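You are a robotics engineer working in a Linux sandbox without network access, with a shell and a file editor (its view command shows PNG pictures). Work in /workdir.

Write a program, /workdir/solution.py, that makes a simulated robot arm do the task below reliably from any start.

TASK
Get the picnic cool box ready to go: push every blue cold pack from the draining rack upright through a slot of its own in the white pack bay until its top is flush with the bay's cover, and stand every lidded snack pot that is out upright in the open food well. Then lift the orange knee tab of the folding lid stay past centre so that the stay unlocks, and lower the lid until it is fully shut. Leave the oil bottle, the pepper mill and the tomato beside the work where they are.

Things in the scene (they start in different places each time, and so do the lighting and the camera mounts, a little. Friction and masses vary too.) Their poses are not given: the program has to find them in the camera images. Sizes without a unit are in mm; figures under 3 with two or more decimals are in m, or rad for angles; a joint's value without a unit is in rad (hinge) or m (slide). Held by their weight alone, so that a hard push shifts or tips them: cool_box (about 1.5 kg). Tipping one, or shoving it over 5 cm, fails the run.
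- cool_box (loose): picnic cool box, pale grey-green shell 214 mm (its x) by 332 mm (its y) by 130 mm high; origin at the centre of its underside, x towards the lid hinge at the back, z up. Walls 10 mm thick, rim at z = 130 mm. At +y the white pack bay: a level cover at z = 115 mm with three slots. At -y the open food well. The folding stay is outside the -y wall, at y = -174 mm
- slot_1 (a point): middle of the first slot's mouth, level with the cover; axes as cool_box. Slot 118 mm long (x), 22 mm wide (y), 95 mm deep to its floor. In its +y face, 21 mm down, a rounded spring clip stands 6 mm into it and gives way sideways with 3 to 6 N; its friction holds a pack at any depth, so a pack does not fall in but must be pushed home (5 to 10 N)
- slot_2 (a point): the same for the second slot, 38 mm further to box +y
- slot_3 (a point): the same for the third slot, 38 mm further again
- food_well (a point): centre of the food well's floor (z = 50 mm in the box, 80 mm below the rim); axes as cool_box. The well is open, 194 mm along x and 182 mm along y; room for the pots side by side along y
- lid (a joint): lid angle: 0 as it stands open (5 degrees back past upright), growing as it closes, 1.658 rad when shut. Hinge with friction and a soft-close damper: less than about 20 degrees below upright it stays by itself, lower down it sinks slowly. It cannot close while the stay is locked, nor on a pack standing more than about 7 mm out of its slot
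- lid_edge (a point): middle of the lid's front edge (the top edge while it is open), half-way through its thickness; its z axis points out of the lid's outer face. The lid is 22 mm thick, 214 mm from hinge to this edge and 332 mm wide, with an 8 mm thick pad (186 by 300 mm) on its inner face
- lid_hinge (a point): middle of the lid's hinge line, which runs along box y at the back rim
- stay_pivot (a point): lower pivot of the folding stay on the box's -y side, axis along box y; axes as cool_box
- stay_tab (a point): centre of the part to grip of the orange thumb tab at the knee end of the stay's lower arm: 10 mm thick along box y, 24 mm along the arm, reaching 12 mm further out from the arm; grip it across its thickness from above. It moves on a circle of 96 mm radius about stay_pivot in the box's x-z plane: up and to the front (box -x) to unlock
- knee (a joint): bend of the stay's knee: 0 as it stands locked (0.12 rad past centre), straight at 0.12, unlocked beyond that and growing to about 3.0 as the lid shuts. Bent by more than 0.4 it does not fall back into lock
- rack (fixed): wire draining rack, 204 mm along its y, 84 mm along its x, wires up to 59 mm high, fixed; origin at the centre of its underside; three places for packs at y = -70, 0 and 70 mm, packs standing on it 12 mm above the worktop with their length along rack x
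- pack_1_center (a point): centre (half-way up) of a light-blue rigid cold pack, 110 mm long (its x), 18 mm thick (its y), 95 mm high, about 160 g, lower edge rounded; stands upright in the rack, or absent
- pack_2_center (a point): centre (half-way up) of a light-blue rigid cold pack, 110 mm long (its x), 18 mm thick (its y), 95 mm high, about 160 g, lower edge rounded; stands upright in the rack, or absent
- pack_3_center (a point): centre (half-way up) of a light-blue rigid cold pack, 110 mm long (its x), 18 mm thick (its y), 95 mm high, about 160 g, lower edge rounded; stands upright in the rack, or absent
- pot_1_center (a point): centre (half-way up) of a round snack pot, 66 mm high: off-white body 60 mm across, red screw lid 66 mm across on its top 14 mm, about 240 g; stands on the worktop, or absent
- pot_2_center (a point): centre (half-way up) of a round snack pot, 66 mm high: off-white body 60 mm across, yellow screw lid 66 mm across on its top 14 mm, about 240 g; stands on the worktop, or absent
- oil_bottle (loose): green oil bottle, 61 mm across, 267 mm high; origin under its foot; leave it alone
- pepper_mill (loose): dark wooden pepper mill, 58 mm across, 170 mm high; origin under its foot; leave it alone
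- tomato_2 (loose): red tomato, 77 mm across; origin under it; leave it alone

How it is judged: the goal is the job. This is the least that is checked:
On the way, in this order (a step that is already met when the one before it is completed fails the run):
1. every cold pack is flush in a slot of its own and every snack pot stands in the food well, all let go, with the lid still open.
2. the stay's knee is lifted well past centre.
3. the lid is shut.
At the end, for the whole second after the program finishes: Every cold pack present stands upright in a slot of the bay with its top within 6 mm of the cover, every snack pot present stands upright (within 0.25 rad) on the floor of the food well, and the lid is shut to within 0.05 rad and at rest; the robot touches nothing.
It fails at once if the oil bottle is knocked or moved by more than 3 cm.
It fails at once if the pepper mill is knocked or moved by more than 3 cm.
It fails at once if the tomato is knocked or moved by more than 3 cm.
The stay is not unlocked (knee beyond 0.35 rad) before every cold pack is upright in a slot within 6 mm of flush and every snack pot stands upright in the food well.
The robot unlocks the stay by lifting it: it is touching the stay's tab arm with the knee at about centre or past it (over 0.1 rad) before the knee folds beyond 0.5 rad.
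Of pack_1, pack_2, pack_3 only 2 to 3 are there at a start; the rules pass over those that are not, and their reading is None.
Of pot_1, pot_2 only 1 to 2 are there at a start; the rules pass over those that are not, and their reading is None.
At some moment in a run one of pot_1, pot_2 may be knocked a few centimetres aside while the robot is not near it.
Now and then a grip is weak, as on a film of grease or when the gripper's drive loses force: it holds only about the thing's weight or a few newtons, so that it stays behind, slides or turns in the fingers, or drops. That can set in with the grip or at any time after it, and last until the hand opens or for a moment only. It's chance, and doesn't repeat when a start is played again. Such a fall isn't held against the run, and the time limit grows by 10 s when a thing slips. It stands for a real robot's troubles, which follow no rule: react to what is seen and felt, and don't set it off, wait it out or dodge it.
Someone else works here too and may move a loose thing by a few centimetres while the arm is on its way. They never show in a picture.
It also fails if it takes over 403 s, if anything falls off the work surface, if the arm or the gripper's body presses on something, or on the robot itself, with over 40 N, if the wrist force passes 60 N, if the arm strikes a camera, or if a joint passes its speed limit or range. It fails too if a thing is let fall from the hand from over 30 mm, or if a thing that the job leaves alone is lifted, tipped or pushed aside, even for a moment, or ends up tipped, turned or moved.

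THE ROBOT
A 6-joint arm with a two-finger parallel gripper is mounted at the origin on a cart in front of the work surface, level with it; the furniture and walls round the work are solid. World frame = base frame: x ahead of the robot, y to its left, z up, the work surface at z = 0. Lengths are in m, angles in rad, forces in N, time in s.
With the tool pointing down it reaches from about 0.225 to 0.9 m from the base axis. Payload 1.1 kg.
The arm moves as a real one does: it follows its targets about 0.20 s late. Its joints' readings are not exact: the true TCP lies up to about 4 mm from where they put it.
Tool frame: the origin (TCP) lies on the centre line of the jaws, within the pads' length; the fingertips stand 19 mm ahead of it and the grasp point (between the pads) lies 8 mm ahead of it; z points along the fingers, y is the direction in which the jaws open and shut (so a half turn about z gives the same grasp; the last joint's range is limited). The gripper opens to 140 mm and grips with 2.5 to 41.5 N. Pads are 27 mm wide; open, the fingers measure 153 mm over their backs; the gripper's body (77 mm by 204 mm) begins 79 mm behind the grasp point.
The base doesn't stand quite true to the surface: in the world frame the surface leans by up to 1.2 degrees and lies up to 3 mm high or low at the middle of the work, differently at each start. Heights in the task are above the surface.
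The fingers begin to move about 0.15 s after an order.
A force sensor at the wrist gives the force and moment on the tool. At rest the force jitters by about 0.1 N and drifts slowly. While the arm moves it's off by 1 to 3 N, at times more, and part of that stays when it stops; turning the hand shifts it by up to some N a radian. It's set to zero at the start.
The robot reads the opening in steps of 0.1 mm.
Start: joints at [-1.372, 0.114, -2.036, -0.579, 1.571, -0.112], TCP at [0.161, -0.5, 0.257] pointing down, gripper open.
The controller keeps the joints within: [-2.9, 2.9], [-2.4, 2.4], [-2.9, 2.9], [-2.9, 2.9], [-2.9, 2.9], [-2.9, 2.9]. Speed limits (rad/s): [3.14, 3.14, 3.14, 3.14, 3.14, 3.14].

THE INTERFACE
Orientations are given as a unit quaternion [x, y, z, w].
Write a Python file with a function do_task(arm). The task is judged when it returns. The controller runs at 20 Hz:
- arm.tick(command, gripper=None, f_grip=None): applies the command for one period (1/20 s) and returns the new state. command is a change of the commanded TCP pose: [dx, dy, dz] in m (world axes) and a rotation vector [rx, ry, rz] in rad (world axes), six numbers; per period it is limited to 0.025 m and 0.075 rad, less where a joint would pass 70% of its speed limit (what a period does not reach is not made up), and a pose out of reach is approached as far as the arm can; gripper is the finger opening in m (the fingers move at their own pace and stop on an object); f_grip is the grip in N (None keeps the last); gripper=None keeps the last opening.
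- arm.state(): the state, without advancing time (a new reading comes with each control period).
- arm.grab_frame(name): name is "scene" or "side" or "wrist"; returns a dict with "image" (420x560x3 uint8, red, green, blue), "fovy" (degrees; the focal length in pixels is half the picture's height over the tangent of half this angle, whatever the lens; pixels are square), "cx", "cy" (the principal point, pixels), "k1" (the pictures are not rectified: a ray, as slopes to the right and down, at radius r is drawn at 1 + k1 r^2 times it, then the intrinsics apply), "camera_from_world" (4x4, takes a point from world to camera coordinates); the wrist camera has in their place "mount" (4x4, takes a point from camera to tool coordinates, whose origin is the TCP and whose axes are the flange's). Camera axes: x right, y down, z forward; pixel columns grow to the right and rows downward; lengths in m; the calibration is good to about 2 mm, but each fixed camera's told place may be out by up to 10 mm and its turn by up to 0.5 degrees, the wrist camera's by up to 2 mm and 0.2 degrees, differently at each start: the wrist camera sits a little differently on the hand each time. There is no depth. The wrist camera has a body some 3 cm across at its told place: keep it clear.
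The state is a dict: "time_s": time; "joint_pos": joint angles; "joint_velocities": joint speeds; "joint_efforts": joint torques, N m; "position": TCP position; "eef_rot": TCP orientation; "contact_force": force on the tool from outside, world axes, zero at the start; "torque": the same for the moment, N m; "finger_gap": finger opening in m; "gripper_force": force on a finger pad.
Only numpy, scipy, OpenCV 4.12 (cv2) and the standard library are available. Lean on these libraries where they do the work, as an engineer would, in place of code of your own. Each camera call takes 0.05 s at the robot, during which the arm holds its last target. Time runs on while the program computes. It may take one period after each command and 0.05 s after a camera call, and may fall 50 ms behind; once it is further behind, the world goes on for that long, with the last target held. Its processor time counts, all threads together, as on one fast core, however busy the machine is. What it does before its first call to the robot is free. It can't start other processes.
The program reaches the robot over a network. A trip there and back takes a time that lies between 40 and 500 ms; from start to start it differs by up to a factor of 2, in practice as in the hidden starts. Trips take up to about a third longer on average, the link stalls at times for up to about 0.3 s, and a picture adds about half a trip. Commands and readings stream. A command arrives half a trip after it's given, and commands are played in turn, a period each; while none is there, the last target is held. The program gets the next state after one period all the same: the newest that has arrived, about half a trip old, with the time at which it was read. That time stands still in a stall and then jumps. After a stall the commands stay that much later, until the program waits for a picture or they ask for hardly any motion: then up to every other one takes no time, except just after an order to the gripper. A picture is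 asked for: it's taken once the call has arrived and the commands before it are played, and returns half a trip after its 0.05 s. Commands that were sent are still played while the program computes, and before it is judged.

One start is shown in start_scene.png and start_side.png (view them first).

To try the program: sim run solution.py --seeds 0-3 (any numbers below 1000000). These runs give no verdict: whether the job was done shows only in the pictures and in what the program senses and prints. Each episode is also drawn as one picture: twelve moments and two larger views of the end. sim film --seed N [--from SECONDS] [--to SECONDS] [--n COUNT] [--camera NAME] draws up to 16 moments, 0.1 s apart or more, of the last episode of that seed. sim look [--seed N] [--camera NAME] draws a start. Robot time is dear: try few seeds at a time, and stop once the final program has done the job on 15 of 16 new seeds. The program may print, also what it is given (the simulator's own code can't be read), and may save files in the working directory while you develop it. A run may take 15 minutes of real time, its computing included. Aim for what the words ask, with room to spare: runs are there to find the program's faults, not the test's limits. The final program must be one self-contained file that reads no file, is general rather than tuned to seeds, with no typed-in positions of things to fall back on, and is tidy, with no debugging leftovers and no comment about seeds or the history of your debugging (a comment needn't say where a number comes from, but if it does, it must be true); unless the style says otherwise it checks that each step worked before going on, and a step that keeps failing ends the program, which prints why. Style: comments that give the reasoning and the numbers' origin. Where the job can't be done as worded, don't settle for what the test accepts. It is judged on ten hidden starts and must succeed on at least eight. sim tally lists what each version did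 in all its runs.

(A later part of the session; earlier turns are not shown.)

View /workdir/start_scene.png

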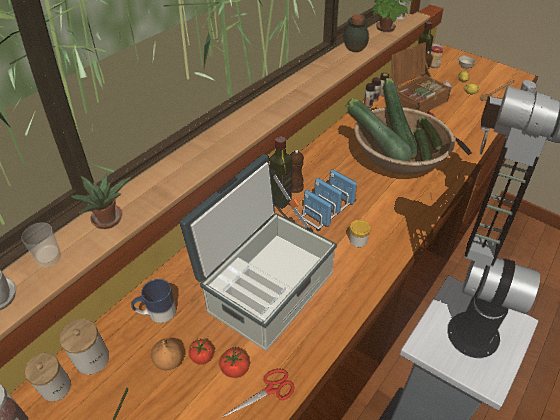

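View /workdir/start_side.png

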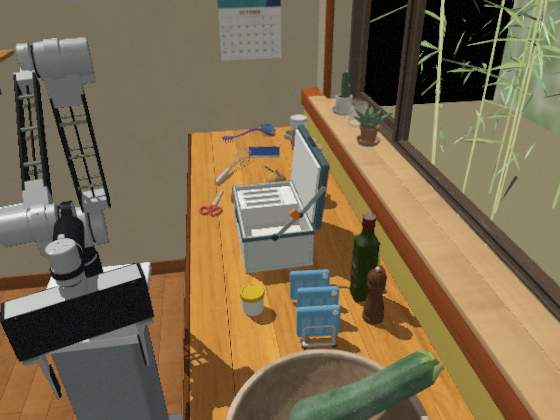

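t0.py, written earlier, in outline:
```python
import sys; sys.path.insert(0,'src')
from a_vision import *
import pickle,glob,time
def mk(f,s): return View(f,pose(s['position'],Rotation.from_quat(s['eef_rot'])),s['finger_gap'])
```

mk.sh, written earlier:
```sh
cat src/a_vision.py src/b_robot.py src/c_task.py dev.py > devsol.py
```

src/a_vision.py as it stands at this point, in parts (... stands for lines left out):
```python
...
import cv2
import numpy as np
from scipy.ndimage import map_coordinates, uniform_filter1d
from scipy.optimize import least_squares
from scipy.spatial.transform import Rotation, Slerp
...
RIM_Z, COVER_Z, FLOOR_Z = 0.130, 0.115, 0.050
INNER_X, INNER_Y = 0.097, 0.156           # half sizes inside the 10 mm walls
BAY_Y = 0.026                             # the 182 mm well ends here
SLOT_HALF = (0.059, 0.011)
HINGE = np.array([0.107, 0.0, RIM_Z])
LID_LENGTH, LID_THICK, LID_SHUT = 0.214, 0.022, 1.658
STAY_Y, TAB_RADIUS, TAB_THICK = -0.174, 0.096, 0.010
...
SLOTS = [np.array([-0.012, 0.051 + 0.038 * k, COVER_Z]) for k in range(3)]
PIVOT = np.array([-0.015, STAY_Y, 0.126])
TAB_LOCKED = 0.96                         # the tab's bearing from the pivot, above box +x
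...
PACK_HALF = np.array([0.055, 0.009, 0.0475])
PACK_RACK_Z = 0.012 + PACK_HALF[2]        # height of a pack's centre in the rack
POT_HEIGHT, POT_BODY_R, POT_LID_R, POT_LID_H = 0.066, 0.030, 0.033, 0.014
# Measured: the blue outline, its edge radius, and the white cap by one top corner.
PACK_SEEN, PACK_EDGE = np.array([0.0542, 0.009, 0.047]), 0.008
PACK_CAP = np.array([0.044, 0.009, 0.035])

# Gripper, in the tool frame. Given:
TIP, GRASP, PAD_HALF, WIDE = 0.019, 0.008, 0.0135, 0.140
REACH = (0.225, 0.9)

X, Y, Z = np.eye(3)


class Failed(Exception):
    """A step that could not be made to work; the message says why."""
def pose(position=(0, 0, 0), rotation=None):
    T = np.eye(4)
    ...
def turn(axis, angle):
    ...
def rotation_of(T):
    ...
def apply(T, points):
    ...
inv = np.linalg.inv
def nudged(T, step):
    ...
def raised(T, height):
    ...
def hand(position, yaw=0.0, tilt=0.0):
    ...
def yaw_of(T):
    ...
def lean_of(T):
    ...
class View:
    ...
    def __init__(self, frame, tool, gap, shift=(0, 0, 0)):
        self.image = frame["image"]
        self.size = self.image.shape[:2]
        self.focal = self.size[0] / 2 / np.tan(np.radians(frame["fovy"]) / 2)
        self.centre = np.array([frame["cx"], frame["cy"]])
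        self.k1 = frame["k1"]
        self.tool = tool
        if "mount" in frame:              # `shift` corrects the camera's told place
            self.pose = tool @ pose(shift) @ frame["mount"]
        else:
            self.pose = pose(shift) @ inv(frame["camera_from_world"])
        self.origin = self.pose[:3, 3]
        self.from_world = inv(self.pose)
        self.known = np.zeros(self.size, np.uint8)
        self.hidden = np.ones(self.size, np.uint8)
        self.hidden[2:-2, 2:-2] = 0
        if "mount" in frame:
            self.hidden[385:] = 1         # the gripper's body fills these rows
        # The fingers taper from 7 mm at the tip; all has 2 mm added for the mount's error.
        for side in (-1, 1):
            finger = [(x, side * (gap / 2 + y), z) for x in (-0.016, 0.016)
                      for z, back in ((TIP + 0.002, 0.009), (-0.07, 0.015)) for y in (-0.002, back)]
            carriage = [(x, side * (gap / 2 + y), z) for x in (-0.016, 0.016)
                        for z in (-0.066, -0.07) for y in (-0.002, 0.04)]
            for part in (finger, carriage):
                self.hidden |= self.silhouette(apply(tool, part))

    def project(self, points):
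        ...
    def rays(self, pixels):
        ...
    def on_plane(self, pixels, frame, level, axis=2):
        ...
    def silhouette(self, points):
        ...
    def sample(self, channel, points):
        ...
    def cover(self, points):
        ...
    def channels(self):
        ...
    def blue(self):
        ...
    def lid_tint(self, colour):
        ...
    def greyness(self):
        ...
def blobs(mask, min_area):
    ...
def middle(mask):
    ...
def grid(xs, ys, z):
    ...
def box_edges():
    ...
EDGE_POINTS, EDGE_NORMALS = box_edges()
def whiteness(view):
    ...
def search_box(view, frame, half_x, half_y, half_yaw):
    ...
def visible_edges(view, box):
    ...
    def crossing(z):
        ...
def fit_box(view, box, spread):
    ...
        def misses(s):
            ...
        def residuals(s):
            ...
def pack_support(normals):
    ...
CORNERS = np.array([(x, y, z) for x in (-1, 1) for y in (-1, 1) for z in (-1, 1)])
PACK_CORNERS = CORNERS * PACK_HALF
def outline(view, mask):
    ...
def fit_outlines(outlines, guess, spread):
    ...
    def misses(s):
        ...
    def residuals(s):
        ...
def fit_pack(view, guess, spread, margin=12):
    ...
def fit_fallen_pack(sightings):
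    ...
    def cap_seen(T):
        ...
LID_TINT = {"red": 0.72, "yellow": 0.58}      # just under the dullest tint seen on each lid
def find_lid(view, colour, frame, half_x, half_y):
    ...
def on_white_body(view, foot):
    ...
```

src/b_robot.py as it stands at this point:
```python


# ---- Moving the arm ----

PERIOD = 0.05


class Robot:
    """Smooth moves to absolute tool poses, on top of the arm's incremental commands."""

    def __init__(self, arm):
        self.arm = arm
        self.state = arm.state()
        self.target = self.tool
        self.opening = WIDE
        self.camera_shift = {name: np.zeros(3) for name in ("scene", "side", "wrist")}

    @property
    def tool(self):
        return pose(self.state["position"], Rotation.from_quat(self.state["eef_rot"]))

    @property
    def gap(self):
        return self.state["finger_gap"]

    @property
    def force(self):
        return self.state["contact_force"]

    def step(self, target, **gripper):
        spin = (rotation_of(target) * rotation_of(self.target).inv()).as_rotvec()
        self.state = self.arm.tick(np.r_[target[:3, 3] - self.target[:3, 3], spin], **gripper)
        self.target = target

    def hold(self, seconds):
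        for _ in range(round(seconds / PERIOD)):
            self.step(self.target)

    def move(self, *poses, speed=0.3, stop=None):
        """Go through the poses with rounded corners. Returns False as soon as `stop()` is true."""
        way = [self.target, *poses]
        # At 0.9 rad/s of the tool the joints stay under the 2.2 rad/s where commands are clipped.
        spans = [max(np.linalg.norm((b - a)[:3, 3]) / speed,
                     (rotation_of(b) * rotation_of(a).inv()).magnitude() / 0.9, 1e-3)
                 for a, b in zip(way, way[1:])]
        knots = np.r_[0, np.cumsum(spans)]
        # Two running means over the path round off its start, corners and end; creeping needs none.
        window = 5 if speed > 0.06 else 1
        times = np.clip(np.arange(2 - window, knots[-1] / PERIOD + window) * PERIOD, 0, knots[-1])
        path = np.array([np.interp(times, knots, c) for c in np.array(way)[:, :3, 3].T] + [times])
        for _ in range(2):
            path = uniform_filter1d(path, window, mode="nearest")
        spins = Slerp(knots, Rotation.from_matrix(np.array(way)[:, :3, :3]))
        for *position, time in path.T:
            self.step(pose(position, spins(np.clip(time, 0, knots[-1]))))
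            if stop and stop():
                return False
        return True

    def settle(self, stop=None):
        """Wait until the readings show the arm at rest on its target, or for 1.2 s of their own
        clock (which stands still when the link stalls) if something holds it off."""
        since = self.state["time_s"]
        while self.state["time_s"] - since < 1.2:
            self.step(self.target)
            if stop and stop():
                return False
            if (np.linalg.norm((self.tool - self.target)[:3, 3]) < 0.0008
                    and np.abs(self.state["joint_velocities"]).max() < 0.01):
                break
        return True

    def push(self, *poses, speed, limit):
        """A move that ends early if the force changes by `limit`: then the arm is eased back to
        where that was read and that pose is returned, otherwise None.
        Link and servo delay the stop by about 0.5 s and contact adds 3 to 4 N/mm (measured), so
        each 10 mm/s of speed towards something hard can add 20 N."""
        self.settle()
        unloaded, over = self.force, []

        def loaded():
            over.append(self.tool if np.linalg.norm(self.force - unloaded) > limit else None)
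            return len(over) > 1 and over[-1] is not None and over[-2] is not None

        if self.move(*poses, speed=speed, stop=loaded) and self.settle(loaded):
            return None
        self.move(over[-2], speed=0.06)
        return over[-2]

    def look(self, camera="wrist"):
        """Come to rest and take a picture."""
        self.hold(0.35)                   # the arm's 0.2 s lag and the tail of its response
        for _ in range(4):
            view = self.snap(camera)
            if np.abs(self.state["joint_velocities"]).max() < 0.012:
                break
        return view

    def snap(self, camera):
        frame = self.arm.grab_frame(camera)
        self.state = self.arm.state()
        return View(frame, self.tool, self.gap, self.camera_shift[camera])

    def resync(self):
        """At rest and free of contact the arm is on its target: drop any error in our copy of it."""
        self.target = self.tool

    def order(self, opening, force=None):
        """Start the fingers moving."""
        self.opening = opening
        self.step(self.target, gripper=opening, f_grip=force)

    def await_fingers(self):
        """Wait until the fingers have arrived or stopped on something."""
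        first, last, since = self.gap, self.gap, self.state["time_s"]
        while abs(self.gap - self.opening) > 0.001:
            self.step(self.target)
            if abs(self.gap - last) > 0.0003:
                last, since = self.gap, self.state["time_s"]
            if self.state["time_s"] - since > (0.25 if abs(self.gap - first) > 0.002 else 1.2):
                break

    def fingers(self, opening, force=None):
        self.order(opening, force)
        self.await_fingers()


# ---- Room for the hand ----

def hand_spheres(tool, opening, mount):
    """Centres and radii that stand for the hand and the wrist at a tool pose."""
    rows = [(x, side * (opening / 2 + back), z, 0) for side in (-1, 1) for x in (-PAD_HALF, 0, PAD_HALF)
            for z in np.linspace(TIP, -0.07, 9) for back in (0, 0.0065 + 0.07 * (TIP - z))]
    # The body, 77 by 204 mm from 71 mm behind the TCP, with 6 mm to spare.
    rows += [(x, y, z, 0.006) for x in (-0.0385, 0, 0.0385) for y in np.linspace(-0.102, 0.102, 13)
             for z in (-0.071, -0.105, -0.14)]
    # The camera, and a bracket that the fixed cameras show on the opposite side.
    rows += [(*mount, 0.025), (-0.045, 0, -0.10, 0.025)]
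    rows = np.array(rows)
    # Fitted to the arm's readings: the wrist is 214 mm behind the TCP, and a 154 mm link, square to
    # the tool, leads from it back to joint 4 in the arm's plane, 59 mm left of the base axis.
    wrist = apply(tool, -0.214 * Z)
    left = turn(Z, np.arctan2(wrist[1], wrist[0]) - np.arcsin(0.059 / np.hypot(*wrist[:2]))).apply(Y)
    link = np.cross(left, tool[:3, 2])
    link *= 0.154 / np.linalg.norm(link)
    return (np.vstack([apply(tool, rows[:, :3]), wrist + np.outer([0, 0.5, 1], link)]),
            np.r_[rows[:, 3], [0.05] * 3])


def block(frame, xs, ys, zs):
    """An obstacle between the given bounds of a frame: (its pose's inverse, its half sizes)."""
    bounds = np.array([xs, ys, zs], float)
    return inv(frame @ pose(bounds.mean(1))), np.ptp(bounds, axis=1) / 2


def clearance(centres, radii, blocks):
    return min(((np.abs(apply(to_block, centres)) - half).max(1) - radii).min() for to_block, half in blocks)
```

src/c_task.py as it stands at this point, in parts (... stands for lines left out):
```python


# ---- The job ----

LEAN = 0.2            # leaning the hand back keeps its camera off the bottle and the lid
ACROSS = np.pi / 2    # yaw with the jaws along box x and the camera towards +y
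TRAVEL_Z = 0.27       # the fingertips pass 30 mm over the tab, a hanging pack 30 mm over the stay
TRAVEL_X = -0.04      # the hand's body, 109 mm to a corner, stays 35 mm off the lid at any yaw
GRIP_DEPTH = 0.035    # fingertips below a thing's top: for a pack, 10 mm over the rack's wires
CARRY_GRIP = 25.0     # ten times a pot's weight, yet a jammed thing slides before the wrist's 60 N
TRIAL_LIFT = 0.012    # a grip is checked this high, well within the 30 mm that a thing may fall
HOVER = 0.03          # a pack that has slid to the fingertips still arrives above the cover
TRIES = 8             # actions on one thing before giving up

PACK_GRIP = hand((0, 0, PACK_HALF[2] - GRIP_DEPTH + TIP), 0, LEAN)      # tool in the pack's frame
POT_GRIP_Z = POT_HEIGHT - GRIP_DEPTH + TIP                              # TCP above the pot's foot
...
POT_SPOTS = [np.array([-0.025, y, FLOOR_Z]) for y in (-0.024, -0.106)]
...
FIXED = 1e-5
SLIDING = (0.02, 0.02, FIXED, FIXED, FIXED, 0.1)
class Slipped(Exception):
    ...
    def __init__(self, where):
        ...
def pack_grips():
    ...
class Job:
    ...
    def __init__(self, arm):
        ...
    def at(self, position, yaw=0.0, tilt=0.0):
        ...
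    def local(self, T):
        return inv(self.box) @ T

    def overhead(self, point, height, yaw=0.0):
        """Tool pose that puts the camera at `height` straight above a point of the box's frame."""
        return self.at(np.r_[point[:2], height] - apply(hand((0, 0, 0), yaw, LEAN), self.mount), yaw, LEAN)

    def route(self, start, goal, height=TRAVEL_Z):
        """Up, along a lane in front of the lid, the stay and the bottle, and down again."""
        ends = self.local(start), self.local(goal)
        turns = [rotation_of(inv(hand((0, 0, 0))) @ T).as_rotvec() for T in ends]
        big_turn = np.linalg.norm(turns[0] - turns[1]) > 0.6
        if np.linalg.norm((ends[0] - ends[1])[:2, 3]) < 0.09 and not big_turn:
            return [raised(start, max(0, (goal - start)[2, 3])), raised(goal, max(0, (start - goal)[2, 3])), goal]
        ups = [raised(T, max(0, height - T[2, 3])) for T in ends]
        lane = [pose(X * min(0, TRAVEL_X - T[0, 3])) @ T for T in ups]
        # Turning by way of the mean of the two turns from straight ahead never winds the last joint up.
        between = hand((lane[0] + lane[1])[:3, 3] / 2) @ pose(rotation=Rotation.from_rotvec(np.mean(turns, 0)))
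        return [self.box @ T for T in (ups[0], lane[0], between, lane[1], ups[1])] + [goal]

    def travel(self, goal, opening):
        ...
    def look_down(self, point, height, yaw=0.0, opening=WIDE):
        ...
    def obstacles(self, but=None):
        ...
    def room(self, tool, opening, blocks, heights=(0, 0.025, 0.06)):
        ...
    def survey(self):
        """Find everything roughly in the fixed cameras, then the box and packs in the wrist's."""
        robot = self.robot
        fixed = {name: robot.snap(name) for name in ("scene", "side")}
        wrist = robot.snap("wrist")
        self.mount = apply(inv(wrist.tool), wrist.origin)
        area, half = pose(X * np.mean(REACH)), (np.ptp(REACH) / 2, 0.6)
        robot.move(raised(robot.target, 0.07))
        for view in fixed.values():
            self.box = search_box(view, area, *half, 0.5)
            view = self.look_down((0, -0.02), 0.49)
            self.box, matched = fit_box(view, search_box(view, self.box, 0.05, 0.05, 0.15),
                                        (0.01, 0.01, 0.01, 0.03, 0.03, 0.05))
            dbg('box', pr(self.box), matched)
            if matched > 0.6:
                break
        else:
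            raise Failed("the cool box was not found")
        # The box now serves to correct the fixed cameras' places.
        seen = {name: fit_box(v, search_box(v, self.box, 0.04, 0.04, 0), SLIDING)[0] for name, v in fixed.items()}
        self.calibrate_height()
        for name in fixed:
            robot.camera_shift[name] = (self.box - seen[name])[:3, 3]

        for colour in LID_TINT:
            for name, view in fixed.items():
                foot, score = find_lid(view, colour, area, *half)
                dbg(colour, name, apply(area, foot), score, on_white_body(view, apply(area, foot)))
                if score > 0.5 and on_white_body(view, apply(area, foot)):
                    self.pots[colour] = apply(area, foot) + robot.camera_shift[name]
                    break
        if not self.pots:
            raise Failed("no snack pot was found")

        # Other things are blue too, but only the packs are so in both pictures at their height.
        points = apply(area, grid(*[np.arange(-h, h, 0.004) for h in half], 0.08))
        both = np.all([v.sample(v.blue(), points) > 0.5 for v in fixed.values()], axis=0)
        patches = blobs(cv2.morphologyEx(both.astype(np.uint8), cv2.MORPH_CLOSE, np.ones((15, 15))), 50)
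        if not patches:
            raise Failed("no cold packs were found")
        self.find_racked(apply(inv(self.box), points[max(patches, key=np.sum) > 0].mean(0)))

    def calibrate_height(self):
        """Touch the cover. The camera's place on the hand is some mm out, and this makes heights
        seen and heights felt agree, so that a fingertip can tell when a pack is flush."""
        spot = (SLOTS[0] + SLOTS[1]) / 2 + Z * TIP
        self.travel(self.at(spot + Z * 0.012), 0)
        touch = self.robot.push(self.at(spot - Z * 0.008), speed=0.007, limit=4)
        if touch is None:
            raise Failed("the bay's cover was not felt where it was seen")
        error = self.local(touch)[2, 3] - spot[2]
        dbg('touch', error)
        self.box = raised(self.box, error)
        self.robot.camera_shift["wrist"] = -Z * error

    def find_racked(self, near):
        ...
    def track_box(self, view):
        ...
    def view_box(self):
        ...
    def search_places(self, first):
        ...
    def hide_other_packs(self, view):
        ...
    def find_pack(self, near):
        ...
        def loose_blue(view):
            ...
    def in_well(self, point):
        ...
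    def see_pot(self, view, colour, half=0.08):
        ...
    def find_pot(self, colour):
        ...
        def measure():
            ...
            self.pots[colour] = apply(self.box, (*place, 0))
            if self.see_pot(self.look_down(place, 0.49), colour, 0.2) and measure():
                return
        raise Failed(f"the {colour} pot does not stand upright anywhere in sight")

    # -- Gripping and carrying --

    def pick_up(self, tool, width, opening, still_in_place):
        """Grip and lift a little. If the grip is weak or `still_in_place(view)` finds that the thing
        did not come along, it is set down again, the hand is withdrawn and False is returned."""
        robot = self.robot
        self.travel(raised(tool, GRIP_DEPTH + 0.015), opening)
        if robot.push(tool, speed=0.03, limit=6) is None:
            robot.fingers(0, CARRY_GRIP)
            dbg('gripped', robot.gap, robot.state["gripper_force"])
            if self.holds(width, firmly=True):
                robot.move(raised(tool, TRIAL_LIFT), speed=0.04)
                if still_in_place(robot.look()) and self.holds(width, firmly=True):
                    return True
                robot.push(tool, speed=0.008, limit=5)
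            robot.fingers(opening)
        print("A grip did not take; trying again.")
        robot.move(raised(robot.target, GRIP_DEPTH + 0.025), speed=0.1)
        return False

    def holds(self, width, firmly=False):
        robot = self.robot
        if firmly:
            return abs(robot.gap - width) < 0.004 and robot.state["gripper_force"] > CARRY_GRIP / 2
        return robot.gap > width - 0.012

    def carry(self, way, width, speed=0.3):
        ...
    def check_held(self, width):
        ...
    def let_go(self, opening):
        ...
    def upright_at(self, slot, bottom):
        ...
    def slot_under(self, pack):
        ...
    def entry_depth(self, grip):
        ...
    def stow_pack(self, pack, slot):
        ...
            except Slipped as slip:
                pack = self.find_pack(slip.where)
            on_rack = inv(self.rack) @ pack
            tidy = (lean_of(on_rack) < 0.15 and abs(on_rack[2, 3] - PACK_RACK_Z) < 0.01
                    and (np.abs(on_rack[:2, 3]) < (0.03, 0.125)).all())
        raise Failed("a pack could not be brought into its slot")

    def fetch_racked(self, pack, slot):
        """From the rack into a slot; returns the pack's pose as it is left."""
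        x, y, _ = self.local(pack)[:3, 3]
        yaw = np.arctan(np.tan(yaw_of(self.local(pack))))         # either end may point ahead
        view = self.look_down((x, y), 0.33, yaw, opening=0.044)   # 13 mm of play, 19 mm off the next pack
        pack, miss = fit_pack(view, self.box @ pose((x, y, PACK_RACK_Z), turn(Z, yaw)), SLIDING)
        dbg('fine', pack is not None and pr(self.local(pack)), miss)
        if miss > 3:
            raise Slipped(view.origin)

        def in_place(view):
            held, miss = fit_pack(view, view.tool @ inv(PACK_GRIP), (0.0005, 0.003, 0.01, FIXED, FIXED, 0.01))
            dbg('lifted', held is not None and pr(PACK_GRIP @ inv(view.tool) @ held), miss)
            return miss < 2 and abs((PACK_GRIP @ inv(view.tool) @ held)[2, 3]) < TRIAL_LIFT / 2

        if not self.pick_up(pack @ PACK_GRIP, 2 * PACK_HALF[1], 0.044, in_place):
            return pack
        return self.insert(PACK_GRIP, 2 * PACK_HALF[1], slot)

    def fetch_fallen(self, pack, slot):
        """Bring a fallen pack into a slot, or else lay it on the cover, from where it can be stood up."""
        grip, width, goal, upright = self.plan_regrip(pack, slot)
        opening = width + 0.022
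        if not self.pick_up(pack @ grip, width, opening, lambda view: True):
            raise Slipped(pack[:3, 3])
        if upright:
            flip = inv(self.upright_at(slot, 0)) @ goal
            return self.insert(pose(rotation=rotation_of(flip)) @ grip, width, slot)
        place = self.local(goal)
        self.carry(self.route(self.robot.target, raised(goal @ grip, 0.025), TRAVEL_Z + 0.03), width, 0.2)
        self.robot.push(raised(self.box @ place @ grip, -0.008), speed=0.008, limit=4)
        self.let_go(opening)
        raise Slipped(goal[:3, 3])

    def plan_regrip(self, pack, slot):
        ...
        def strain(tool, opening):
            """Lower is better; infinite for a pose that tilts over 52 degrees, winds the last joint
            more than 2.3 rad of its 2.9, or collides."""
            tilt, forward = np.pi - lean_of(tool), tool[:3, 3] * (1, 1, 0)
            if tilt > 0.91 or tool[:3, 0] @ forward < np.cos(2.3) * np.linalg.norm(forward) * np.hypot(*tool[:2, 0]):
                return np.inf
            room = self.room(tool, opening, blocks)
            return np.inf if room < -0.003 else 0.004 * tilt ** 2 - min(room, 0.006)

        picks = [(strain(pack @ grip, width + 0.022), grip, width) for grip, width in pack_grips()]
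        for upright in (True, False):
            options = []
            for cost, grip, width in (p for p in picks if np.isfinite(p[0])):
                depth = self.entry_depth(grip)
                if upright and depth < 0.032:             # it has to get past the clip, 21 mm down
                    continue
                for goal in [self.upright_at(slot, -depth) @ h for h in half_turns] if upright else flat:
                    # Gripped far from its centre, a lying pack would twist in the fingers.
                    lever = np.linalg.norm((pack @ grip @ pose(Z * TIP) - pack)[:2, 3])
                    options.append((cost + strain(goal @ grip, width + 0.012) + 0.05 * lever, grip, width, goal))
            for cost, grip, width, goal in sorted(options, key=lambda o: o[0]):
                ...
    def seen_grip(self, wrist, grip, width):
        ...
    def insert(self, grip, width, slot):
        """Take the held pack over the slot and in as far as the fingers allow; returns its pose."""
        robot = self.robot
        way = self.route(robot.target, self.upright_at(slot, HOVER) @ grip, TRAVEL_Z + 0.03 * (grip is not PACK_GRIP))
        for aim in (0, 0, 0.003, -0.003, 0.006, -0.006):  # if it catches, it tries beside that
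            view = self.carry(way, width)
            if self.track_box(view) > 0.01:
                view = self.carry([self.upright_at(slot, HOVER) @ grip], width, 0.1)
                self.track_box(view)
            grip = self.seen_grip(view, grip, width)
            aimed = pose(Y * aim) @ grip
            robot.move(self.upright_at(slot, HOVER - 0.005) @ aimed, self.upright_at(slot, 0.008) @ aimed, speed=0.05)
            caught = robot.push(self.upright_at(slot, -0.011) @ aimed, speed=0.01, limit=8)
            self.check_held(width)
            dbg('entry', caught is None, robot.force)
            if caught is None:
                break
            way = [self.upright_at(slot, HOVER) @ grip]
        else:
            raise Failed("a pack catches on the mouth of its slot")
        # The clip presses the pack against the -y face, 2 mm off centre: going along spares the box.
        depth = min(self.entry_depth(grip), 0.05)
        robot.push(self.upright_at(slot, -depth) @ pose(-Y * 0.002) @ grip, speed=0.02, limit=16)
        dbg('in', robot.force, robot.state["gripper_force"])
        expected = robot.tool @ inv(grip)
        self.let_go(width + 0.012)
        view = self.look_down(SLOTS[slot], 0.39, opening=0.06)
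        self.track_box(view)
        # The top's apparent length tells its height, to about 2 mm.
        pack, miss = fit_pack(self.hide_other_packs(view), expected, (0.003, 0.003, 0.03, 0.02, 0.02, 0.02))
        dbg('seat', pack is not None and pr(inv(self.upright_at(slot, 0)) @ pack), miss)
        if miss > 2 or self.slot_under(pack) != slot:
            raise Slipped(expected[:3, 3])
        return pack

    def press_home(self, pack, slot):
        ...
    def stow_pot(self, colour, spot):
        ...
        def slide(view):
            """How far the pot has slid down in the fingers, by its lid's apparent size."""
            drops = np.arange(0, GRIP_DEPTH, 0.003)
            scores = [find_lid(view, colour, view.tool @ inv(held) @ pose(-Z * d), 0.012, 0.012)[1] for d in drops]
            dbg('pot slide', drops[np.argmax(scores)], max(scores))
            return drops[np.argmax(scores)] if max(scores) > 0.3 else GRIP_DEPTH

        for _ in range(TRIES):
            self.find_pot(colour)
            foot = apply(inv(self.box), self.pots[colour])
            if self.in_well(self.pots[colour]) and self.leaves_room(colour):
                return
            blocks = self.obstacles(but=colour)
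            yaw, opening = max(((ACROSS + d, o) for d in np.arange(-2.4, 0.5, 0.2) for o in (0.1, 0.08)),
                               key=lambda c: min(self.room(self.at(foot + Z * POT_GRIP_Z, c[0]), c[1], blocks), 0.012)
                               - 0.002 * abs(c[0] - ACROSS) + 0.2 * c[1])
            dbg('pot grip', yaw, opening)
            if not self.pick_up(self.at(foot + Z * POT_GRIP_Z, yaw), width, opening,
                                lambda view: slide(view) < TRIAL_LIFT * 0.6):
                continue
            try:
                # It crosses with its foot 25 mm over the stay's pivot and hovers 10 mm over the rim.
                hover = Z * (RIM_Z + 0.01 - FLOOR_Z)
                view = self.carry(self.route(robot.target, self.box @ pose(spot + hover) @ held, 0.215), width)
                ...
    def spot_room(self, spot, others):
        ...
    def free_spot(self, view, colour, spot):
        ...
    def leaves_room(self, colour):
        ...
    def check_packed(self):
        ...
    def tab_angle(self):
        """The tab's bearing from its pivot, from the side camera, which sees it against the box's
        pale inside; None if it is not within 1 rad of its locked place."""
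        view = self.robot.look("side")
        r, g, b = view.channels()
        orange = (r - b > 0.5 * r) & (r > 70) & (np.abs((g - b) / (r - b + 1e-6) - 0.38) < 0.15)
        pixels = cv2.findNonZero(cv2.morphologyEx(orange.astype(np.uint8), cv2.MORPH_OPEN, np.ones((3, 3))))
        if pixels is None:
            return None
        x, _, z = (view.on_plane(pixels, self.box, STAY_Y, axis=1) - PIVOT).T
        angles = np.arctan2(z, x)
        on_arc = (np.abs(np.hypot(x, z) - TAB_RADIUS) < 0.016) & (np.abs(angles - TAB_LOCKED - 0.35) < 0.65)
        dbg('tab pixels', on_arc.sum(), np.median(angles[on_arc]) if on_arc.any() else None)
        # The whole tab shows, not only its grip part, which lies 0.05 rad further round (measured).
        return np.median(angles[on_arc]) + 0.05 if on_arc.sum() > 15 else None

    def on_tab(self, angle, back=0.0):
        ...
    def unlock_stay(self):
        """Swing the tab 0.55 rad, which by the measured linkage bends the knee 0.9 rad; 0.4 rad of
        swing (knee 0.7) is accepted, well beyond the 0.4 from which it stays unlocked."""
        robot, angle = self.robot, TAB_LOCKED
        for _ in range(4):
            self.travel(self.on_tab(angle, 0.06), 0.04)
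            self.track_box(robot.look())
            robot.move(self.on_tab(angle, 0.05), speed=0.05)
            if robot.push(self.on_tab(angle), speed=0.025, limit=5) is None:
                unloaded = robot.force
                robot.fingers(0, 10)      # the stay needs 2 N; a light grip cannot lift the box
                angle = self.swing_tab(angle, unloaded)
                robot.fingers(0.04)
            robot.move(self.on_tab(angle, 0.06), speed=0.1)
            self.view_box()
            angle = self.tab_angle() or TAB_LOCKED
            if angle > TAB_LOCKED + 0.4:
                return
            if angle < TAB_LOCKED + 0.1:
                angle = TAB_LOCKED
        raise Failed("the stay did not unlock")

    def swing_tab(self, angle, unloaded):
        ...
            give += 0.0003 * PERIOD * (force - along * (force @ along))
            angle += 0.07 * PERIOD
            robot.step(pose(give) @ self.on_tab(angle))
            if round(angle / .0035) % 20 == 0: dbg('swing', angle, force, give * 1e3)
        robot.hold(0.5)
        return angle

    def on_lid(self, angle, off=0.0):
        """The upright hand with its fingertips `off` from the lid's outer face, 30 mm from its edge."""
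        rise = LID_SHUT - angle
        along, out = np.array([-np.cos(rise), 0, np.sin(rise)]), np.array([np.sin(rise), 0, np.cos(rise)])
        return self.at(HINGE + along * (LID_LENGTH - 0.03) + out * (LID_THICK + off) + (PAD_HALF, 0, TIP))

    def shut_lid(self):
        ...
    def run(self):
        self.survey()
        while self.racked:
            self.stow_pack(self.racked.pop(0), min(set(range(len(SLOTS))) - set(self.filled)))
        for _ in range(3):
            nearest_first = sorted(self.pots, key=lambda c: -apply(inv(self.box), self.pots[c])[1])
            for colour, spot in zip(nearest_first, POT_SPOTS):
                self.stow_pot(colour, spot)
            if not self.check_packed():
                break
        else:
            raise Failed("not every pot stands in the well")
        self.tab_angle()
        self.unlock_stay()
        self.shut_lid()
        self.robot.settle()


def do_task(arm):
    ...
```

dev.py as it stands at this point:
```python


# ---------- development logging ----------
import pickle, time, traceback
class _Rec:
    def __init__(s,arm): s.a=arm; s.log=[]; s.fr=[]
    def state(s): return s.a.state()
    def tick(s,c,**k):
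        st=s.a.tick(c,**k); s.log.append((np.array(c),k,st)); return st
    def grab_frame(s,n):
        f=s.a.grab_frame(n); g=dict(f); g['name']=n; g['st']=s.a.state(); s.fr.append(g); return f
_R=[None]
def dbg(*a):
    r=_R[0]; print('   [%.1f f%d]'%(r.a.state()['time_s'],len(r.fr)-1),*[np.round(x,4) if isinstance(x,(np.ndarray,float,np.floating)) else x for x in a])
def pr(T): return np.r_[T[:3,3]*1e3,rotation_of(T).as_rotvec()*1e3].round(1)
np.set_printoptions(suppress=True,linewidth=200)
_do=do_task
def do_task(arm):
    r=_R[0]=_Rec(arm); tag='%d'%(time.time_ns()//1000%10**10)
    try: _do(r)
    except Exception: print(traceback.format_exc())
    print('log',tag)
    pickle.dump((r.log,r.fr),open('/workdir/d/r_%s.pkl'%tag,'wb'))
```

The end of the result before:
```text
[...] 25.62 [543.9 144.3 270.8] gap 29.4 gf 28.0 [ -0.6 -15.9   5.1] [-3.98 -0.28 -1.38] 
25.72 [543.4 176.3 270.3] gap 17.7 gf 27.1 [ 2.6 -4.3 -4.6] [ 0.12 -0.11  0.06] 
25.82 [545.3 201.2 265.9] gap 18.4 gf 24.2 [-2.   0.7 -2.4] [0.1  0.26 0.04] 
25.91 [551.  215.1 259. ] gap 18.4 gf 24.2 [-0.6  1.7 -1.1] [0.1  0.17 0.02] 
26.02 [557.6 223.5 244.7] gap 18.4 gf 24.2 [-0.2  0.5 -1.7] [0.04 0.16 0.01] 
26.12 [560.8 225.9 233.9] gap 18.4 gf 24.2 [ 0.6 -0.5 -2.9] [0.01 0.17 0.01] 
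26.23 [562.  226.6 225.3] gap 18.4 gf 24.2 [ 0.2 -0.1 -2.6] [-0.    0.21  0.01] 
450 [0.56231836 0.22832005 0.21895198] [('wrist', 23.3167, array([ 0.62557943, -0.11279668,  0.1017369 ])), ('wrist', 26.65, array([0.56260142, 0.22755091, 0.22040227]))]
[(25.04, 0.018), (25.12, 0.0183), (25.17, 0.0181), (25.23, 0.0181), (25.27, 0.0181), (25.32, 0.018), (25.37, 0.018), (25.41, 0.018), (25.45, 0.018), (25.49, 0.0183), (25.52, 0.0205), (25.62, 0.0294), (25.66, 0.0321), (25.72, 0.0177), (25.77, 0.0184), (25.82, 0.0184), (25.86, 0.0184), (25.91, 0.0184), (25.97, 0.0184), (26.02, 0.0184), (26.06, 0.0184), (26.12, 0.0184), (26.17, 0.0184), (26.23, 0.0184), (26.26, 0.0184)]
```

```bash
cd /workdir; cat > t5.py <<'E'
from t0 import *
for fn in sorted(glob.glob('d/p2_*')):
    L,F=pickle.load(open(fn,'rb')); V=[mk(f,f['st']) for f in F]
    b=search_box(V[0],pose((.56,0,0)),.3,.4,.3); b,q=fit_box(V[4],search_box(V[4],b,.05,.05,.1),(.01,.01,.01,.03,.03,.05))
    o=[]
    for m in blobs(V[3].blue(),1200):
        top=V[3].on_plane(cv2.findNonZero(m),b,.099);(c,),ax=cv2.PCACompute(top[:,:2],None)
        T=fit_outlines([outline(V[3],m)],b@pose((*c,PACK_RACK_Z),turn(Z,np.arctan(ax[0,1]/ax[0,0]))),np.array((.02,.02,1e-5,1e-5,1e-5,.1)))[0];o.append(T)
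    T=max(o,key=lambda T:T[1,3]);l=inv(b)@T;print('box',b[:2,3],round(yaw_of(b),2),'pack',T[:2,3],'rel',l[:2,3],round(yaw_of(l),2))
L,F=pickle.load(open('d/p1.pkl','rb'));v=mk(F[1],F[1]['st']);im=cv2.resize(v.image[:,:,::-1].copy(),None,fx=4,fy=4,interpolation=cv2.INTER_CUBIC)
P=apply(v.tool,CORNERS*(.0385,.102,.04)+(0,0,-.111));uv=((v.project(P)+.5)*4).astype(int)
for i in range(8):
    for j in range(i):
        if (CORNERS[i]!=CORNERS[j]).sum()==1: cv2.line(im,tuple(uv[i].tolist()),tuple(uv[j].tolist()),(0,255,0))
cv2.imwrite('pics/z.png',im[800:1680,:900])
E
python3 t5.py
```

View /workdir/pics/z.png

```text
box [0.5745 0.175 ] 0.07 pack [ 0.6268 -0.1101] rel [ 0.0324 -0.2885] 0.06
box [0.5613 0.1787] -0.03 pack [ 0.6459 -0.1301] rel [ 0.0926 -0.3062] -0.03
box [0.5544 0.2111] 0.07 pack [ 0.6397 -0.1439] rel [ 0.0611 -0.3604] -0.12
box [0.5643 0.207 ] -0.07 pack [ 0.6013 -0.1161] rel [ 0.0584 -0.3193] 0.16
box [0.5759 0.1741] -0.08 pack [ 0.6155 -0.1575] rel [ 0.0661 -0.327 ] 0.18
box [0.5464 0.1855] -0.11 pack [ 0.6032 -0.1122] rel [ 0.0909 -0.2901] 0.02
```

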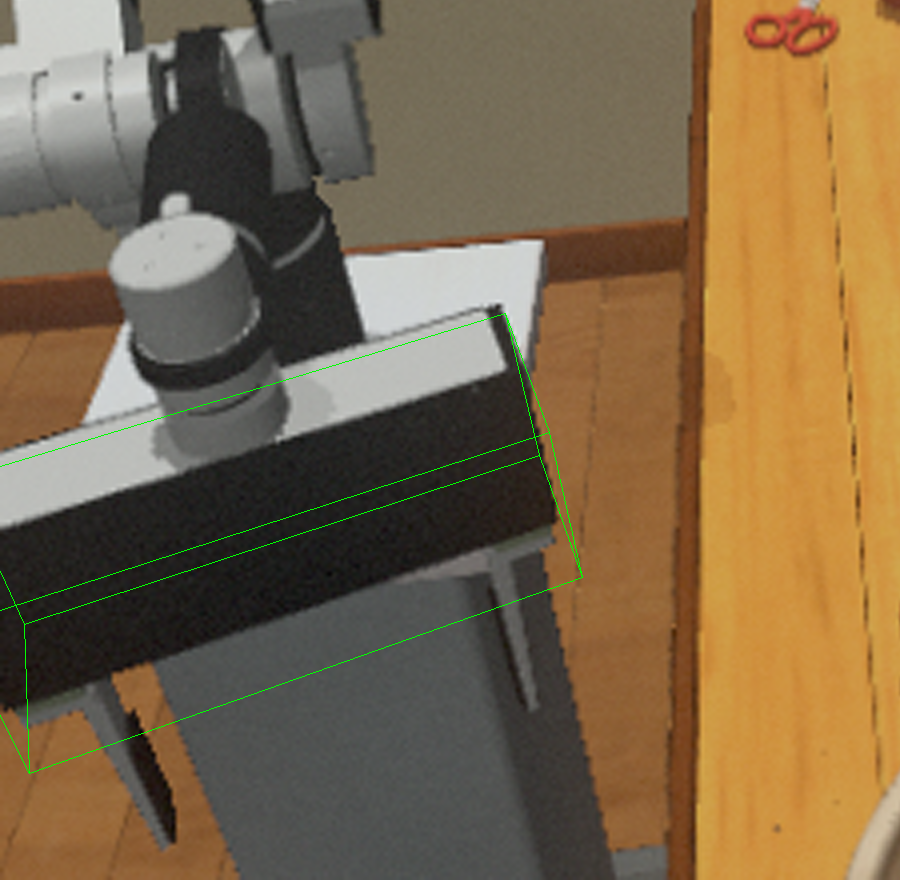

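```bash
cd /workdir; python3 - <<'E'
s=open('src/a_vision.py').read()
s=s.replace("self.hidden[385:] = 1         # the gripper's body fills these rows","self.hidden[372:] = 1         # the gripper's body begins at row 385 to 400")
s=s.replace("TIP, GRASP, PAD_HALF, WIDE = 0.019, 0.008, 0.0135, 0.140","TIP, GRASP, PAD_HALF, WIDE = 0.019, 0.008, 0.0135, 0.140\nBODY_HALF_X, BODY_HALF_Y, BODY_Z = 0.0385, 0.102, -0.071")
open('src/a_vision.py','w').write(s)
s=open('src/b_robot.py').read()
s=s.replace('''    # The body, 77 by 204 mm from 71 mm behind the TCP, with 6 mm to spare.
    rows += [(x, y, z, 0.006) for x in (-0.0385, 0, 0.0385) for y in np.linspace(-0.102, 0.102, 13)
             for z in (-0.071, -0.105, -0.14)]''','''    # The body, with 6 mm to spare.
    rows += [(x, y, BODY_Z - up, 0.006) for x in (-BODY_HALF_X, 0, BODY_HALF_X)
             for y in np.linspace(-BODY_HALF_Y, BODY_HALF_Y, 13) for up in (0, 0.035, 0.07)]''')
open('src/b_robot.py','w').write(s)

s=open('src/c_task.py').read()
def rep(a,b):
    global s
    assert a in s,a
    s=s.replace(a,b)
def between(a,b,new):
    global s
    i=s.index(a); j=s.index(b,i); s=s[:i]+new+s[j:]
rep('''TRAVEL_Z = 0.27       # the fingertips pass 30 mm over the tab, a hanging pack 30 mm over the stay
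''','''TRAVEL_Z = 0.27       # the fingertips pass 30 mm over the tab, whose top is at 220 mm
PACK_TRAVEL_Z = 0.315 # a hanging pack passes 15 mm over it, even if the box has been moved
''')
rep('''        """Tool pose that puts the camera at `height` straight above a point of the box's frame."""
        return self.at(np.r_[point[:2], height] - apply(hand((0, 0, 0), yaw, LEAN), self.mount), yaw, LEAN)''',
'''        """Tool pose with the camera at `height` above a point of the box's frame, which is then
        also in line with the jaws (the camera sits 10 mm to one side of them)."""
        camera = apply(hand((0, 0, 0), yaw, LEAN), self.mount * (1, 0, 1))
        return self.at(np.r_[point[:2], height] - camera, yaw, LEAN)''')
rep("def route(self, start, goal, height=TRAVEL_Z):","def route(self, start, goal, height=TRAVEL_Z, lane_x=TRAVEL_X):")
rep("min(0, TRAVEL_X - T[0, 3])","min(0, lane_x - T[0, 3])")
rep("TRAVEL_Z + 0.03 * (grip is not PACK_GRIP)","PACK_TRAVEL_Z"); rep("TRAVEL_Z + 0.03","PACK_TRAVEL_Z")
rep('''                # It crosses with its foot 25 mm over the stay's pivot and hovers 10 mm over the rim.
''','''                # To have less far to fall it stays low, crossing the wall in front of the stay's
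                # pivot with its foot at 175 mm, and hovers 10 mm over the rim.
''')
rep("@ held, 0.215), width)","@ held, 0.225, -0.07), width)")
between("        # The box now serves","        for colour in LID_TINT",'''        # The box now serves to correct the side camera's place.
        view = robot.snap("side")
        seen = fit_box(view, search_box(view, self.box, 0.04, 0.04, 0), SLIDING)[0]
        robot.camera_shift["side"] = (self.box - seen)[:3, 3]
        self.calibrate_height()
        self.view_box()

''')
rep("apply(area, foot) + robot.camera_shift[name]","apply(area, foot)")
rep("            for name, view in fixed.items():\n                foot","            for view in fixed.values():\n                foot"); rep("dbg(colour, name, ","dbg(colour, ")
rep('fixed = {name: robot.snap(name) for name in ("scene", "side")}','fixed = [robot.snap("scene"), robot.snap("side")]'); rep("fixed.values()","fixed")
rep('''        spot = (SLOTS[0] + SLOTS[1]) / 2 + Z * TIP
        self.travel(self.at(spot + Z * 0.012), 0)
''','''        # Opened 13 mm, the fingertips span more than a slot and lie closer than two slots do: one
        # lands on the cover even if the box has just been moved.
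        spot = SLOTS[1] + Z * TIP
        self.travel(self.at(spot + Z * 0.012), 0.013)
''')
rep('''        self.robot.camera_shift["wrist"] = -Z * error
''','''        self.robot.camera_shift["wrist"] -= Z * error     # the tool's z points down
        self.robot.camera_shift["side"] += Z * error
''')
rep('''    def fetch_racked(self, pack, slot):
        """From the rack into a slot; returns the pack's pose as it is left."""
        x, y, _ = self.local(pack)[:3, 3]
        yaw = np.arctan(np.tan(yaw_of(self.local(pack))))         # either end may point ahead
''','''    def make_way(self, tool):
        """At the rack's nearest place the hand's body passes the stay by a few mm, or not at all if
        the box stands close. Then the box is eased away, by less than the 5 cm that it may be."""
        body = apply(self.local(tool), CORNERS * (BODY_HALF_X, BODY_HALF_Y, 0) + Z * BODY_Z)
        spare = STAY_Y - TAB_THICK / 2 - body[:, 1].max()
        dbg('spare', spare)
        if spare > 0.004:
            return
        shift = 0.009 - spare
        if shift > 0.04:
            raise Failed("the box stands too close to the rack to get at a pack")
        print(f"The stay is in the hand's way; easing the box {shift * 1000:.0f} mm aside.")
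        # The closed fingers push on the bay's wall, in line with the box's weight and low enough
        # not to tip it: 15 N at 90 mm is half of what holds it down.
        start = self.at((0.012, BAY_Y - 0.02, 0.11), 0, LEAN)
        self.travel(start, 0)
        self.robot.push(pose(self.box[:3, 1] * (0.012 + shift)) @ start, speed=0.01, limit=15)
        self.robot.move(start, speed=0.05)
        self.view_box()

    def fetch_racked(self, pack, slot):
        """From the rack into a slot; returns the pack's pose as it is left."""
        if abs(yaw_of(self.local(pack))) > ACROSS:                # either end may point ahead
            pack = pack @ pose(rotation=turn(Z, np.pi))
        self.make_way(pack @ PACK_GRIP)
        (x, y, _), yaw = self.local(pack)[:3, 3], yaw_of(self.local(pack))
''')
between("    def pick_up(","    def holds(",'''    def pick_up(self, tool, width, opening, came_along=lambda view: True, speed=0.03):
        """Grip and lift a little; returns the tool's pose as it gripped. If the grip is weak or the
        thing does not come along, it is set down again, the hand withdraws and None is returned."""
        robot = self.robot
        self.travel(raised(tool, GRIP_DEPTH + 0.015), opening)
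        touch = robot.push(tool, speed=speed, limit=5)
        if touch is not None and (touch - tool)[2, 3] < 0.005:    # the fingertips met the ground
            tool, touch = raised(tool, (touch - tool)[2, 3] + 0.001), None
            robot.move(tool, speed=0.02)
        if touch is None:
            robot.fingers(0, CARRY_GRIP)
            dbg('gripped', robot.gap, robot.state["gripper_force"])
            if self.holds(width, firmly=True):
                robot.move(raised(tool, TRIAL_LIFT), speed=0.04)
                if came_along(robot.look()) and self.holds(width, firmly=True):
                    return tool
                robot.push(tool, speed=0.008, limit=5)
            robot.fingers(opening)
        print("A grip did not take; trying again.")
        robot.move(raised(robot.target, GRIP_DEPTH + 0.025), speed=0.1)
        return None

''')
rep("if not self.pick_up(pack @ PACK_GRIP, 2 * PACK_HALF[1], 0.044, in_place):","if self.pick_up(pack @ PACK_GRIP, 2 * PACK_HALF[1], 0.044, came_along) is None:"); rep("def in_place(view)","def came_along(view)")
rep('''        if not self.pick_up(pack @ grip, width, opening, lambda view: True):
            raise Slipped(pack[:3, 3])
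''','''        tool = self.pick_up(pack @ grip, width, opening, speed=0.012)
        if tool is None:
            raise Slipped(pack[:3, 3])
        grip = inv(pack) @ tool
''')
rep('''            if not self.pick_up(self.at(foot + Z * POT_GRIP_Z, yaw), width, opening,
                                lambda view: slide(view) < TRIAL_LIFT * 0.6):''','''            if self.pick_up(self.at(foot + Z * POT_GRIP_Z, yaw), width, opening,
                            lambda view: slide(view) < TRIAL_LIFT * 0.6) is None:''')
rep('''        # The whole tab shows, not only its grip part, which lies 0.05 rad further round (measured).
        return np.median(angles[on_arc]) + 0.05 if on_arc.sum() > 15 else None''','''        return np.median(angles[on_arc]) if on_arc.sum() > 15 else None''')
between("        robot, angle = self.robot, TAB_LOCKED","    def on_lid",'''        robot, locked, swung = self.robot, self.tab_angle(), 0.0
        if locked is None:
            raise Failed("the stay's tab is not in sight")
        for _ in range(4):
            angle = TAB_LOCKED + swung
            self.travel(self.on_tab(angle, 0.06), 0.04)
            self.track_box(robot.look())
            robot.move(self.on_tab(angle, 0.05), speed=0.05)
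            if robot.push(self.on_tab(angle), speed=0.025, limit=5) is None:
                # The stay needs about 2 N, but 10 N would lift this side of the box. The pivot is
                # known to a few mm only, so the grip is light enough for the tab to slide instead.
                robot.fingers(0, 4)
                dbg('tab', robot.gap, robot.force)
                if abs(robot.gap - TAB_THICK) < 0.003:
                    robot.push(*map(self.on_tab, np.linspace(angle, TAB_LOCKED + 0.55, 12)), speed=0.012, limit=12)
                dbg('swung', robot.gap, robot.force)
                robot.fingers(0.04)
            robot.move(robot.target @ pose(-Z * 0.06), speed=0.1)
            self.view_box()
            swung = (self.tab_angle() or locked) - locked
            if swung > 0.4:
                return
            swung *= swung > 0.1          # less than that is noise: it has fallen back into lock
        raise Failed("the stay did not unlock")

''')
rep("        self.tab_angle()\n        self.unlock_stay()","        self.unlock_stay()")
open('src/c_task.py','w').write(s)

s=open('dev.py').read()
s=s.replace("        st=s.a.tick(c,**k);",'''        if DROPS:
            q=s.a.state()
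            if s.t is None and abs(q['finger_gap']-.018)<.002 and q['gripper_force']>10 and q['position'][2]>.2 and q['position'][1]>DROPS[0] and len(_J[0].filled)==s.n:
                s.t=0; k=dict(gripper=.04); dbg('DROP',q['position'])
            elif s.t is not None:
                s.t+=1
                if s.t==5: k=dict(gripper=0); s.t=None; DROPS.pop(0); s.n+=1
        st=s.a.tick(c,**k);''').replace("s.fr=[]\n","s.fr=[]; s.t=None; s.n=0\n").replace("_R=[None]","""_R=[None]; _J=[None]; DROPS=[]
_ji=Job.__init__
def _init(s,arm): _J[0]=s; _ji(s,arm)
Job.__init__=_init""")
open('dev.py','w').write(s)
E
sh mk.sh; cp devsol.py drop.py; echo "DROPS[:]=[0.03,0.17,-0.17]" >> drop.py; sim run devsol.py --seeds 9 > o1.txt & sim run drop.py --seeds 11 > o2.txt; wait; cat o1.txt o2.txt
```

```text
seed 9: ran (220.24 s, 3.41 s of it while the program computed)
  peaks (forces smoothed over 0.04 s; joint_speed as a share of its limit): {'wrist_N': 19.88, 'joint_speed': 0.6}; upsets: ['cool_box was moved 22 mm at 10.0 s', 'pot_2 knocked at 43.2 s']
  printed:
       [7.7 f3] box [574.7 175.1  -5.9 -12.1  15.7  66.3] 0.9954
       [12.7 f4] touch 0.0029
       [15.8 f5] track [-19.6  -9.4   0.   -0.   -0.   -5.6] 0.9792
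       [15.9 f5] red [ 0.4609 -0.2848  0.    ] 0.8143 True
       [15.9 f5] yellow [ 0.4543 -0.1457  0.    ] 0.7941 True
       [18.9 f6] racked [  52.6 -280.4   59.5    0.     0.    67.2] [  42.5 -352.8   59.5    0.    -0.    62.4] [  47.  -425.2   59.5   -0.    -0.    70.6]
       [18.9 f6] spare -0.002
    The stay is in the hand's way; easing the box 11 mm aside.
       [28.9 f7] track [-0.2  8.6  0.  -0.  -0.  -3. ] 0.9752
       [32.0 f8] fine [  53.2 -289.7   59.5   -0.    -0.    64.4] 0.2357
       [36.7 f8] gripped 0.018 24.7625
       [37.8 f9] lifted [ 0.5 -2.1  1.3  0.   0.   3. ] 0.1435
       [41.4 f10] track [-0.8 -0.  -0.   0.   0.  -1.6] 0.9339
       [41.8 f11] side [ 5.   0.  -1.8  0.  -7.3  0. ] 1.6854
       [41.8 f11] wrist [ 0.1 -1.7  3.1  0.   0.  -5.8] 0.5508
       [45.2 f11] entry True [-0.3027 -0.4446 -2.1611]
       [49.6 f11] in [-1.1374  3.1202  0.8203] 24.9179
       [53.1 f12] track [ 0.6  0.5  0.  -0.   0.   2.1] 0.9004
       [53.1 f12] seat [ -0.5  -2.2 -46.7   2.9   6.8  -0.8] 0.162
       [60.7 f12] pressed -0.0003 [-6.3136 -3.45   11.8617]
       [61.1 f12] spare 0.0794
       [65.1 f13] fine [  43.2 -361.    59.5    0.     0.    67.6] 0.1952
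       [69.8 f13] gripped 0.018 24.7567
       [70.8 f14] lifted [ 0.5 -1.9  0.6  0.   0.  -1.1] 0.3053
       [74.9 f15] track [-0.4 -0.3 -0.   0.   0.   0.5] 0.9611
       [75.2 f16] side [  5.1   0.    0.1   0.  -60.2  -0. ] 1.9481
       [75.2 f16] wrist [ 0.1 -1.6  3.1  0.   0.  -9.4] 0.9833
       [78.6 f16] entry True [-0.2806  0.0516 -1.908 ]
       [81.9 f16] in [-0.9711  3.0417  0.8379] 24.9259
       [85.4 f17] track [0.4 0.2 0.  0.  0.  0.7] 0.9051
       [85.4 f17] seat [ -0.3  -2.3 -46.4   3.5   3.2   6.6] 0.1573
       [92.9 f17] pressed -0.0001 [-6.4346 -4.1441 11.9359]
       [93.2 f17] spare 0.1517
       [97.6 f18] fine [  46.5 -430.7   59.5    0.     0.    66.8] 0.2164
       [102.3 f18] gripped 0.018 24.7416
       [103.4 f19] lifted [ 0.5 -2.2  0.3  0.   0.   7. ] 0.1012
       [107.8 f20] track [-0.3 -0.4 -0.  -0.  -0.   1.2] 0.9336
       [108.1 f21] side [  0.4   0.    1.1   0.  -63.2  -0. ] 3.4125
       [108.1 f21] wrist [ 0.2 -2.3  2.5  0.   0.   6.6] 0.4945
       [111.5 f21] entry True [-0.5138  0.2204 -1.8762]
       [114.8 f21] in [-1.7988  4.9754  0.9508] 24.9485
       [118.3 f22] track [0.7 0.6 0.  0.  0.  0.1] 0.8815
       [118.3 f22] seat [ -0.5  -2.  -46.5   2.1   2.1   3.3] 0.0687
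       [125.9 f22] pressed 0.0 [-6.2087 -3.0782 11.5749]
       [129.9 f23] see pot yellow 0.7796 [-0.172  -0.2765  0.    ]
       [129.9 f23] pot grip 1.5708 0.1
       [137.1 f23] gripped 0.0648 25.0005
       [138.2 f24] pot slide 0.0 0.7382
       [141.1 f25] track [ 3.8  2.   0.   0.   0.  -3.8] 0.9717
       [141.2 f25] pot slide 0.0 0.8611
       [145.2 f25] pot down [-0.2  1.  -0.9 -4.5  0.3  0.6] 0.0648
       [150.6 f26] see pot yellow 0.9188 [-0.025 -0.023  0.05 ]
       [153.8 f27] see pot red 0.8507 [-0.1239 -0.4702  0.    ]
       [153.8 f27] pot grip 1.5708 0.1
       [161.0 f27] gripped 0.0649 25.0014
       [162.2 f28] pot slide 0.0 0.8354
       [165.7 f30] track [-0.3  0.9 -0.   0.   0.  -1.6] 1.0
       [165.8 f30] see pot yellow 0.834 [-0.0206 -0.0239  0.05  ]
       [165.8 f30] pot slide 0.0 0.8845
       [169.9 f30] pot down [-0.7  0.9 -1.8 -4.1 -0.4  1. ] 0.0649
       [175.5 f31] see pot red 0.9238 [-0.024 -0.105  0.05 ]
       [177.5 f32] track [-2.8 -1.9  0.  -0.   0.   0.9] 0.9953
       [177.6 f32] see pot red 0.9186 [-0.0213 -0.1041  0.05  ]
       [177.6 f32] see pot yellow 0.923 [-0.0209 -0.022   0.05  ]
       [178.3 f33] tab pixels 67 0.8302
       [180.8 f34] track [-1.  -0.2 -0.   0.  -0.  -1.3] 0.87
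       [185.1 f34] tab 0.01 [-0.5625  1.6061  0.4684]
       [191.7 f34] swung 0.01 [-0.4587  3.8865 -8.0615]
       [195.7 f35] track [ 0.8 -0.6  0.   0.   0.   1.2] 0.9953
       [196.3 f36] tab pixels 65 1.3627
       [216.8 f36] lid -0.0004 [ 1.9002 -0.3601  1.0533]
    Done: 3 packs and 2 pots are in, and the lid is shut.
    log 2638496478
seed 9 drawn, picture: /workdir/pics/film_20_9.png
1 run
seed 11: ran (44.34 s, 2.12 s of it while the program computed)
  peaks (forces smoothed over 0.04 s; joint_speed as a share of its limit): {'wrist_N': 12.92, 'joint_speed': 0.27}; upsets: ['pot_2 knocked at 25.6 s']
  printed:
       [7.7 f4] box [ 546.5  185.7  -10.3  -14.8   -5.3 -114.6] 0.9744
       [12.4 f5] touch 0.0049
       [15.1 f6] track [ 0.   0.3  0.  -0.   0.  -4.2] 0.9495
       [15.1 f6] red [ 0.4448 -0.1066  0.    ] 0.8284 True
       [15.1 f6] yellow [ 0.4381 -0.3243  0.    ] 0.651 True
       [18.4 f7] racked [  91.1 -289.8   59.5    0.    -0.    23.6] [  98.  -360.    59.5   -0.    -0.     4.8] [ 105.4 -430.    59.5   -0.     0.    12.3]
       [18.4 f7] spare 0.0082
       [20.7 f8] fine [  91.  -289.8   59.5    0.    -0.     9.8] 0.2858
       [26.9 f8] gripped 0.018 24.6116
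       [27.9 f9] lifted [ 0.3 -1.9  5.1  0.   0.   3.2] 0.1236
       [30.1 f9] DROP [0.4861 0.0311 0.3124]
    Something slipped from the hand; looking for it.
       [34.5 f11] track [-0.5  0.2 -0.   0.   0.  -1.7] 0.9847
       [42.8 f15] found pack [ -31.9  -11.7   88.2 -741.5  -10.2   -0.5] 0.3452 [-0.0091  0.6754  0.7374]
    Stopped: a pack has fallen where the hand cannot get at it
    log 2638500823
seed 11 drawn, picture: /workdir/pics/film_19_11.png
1 run
```

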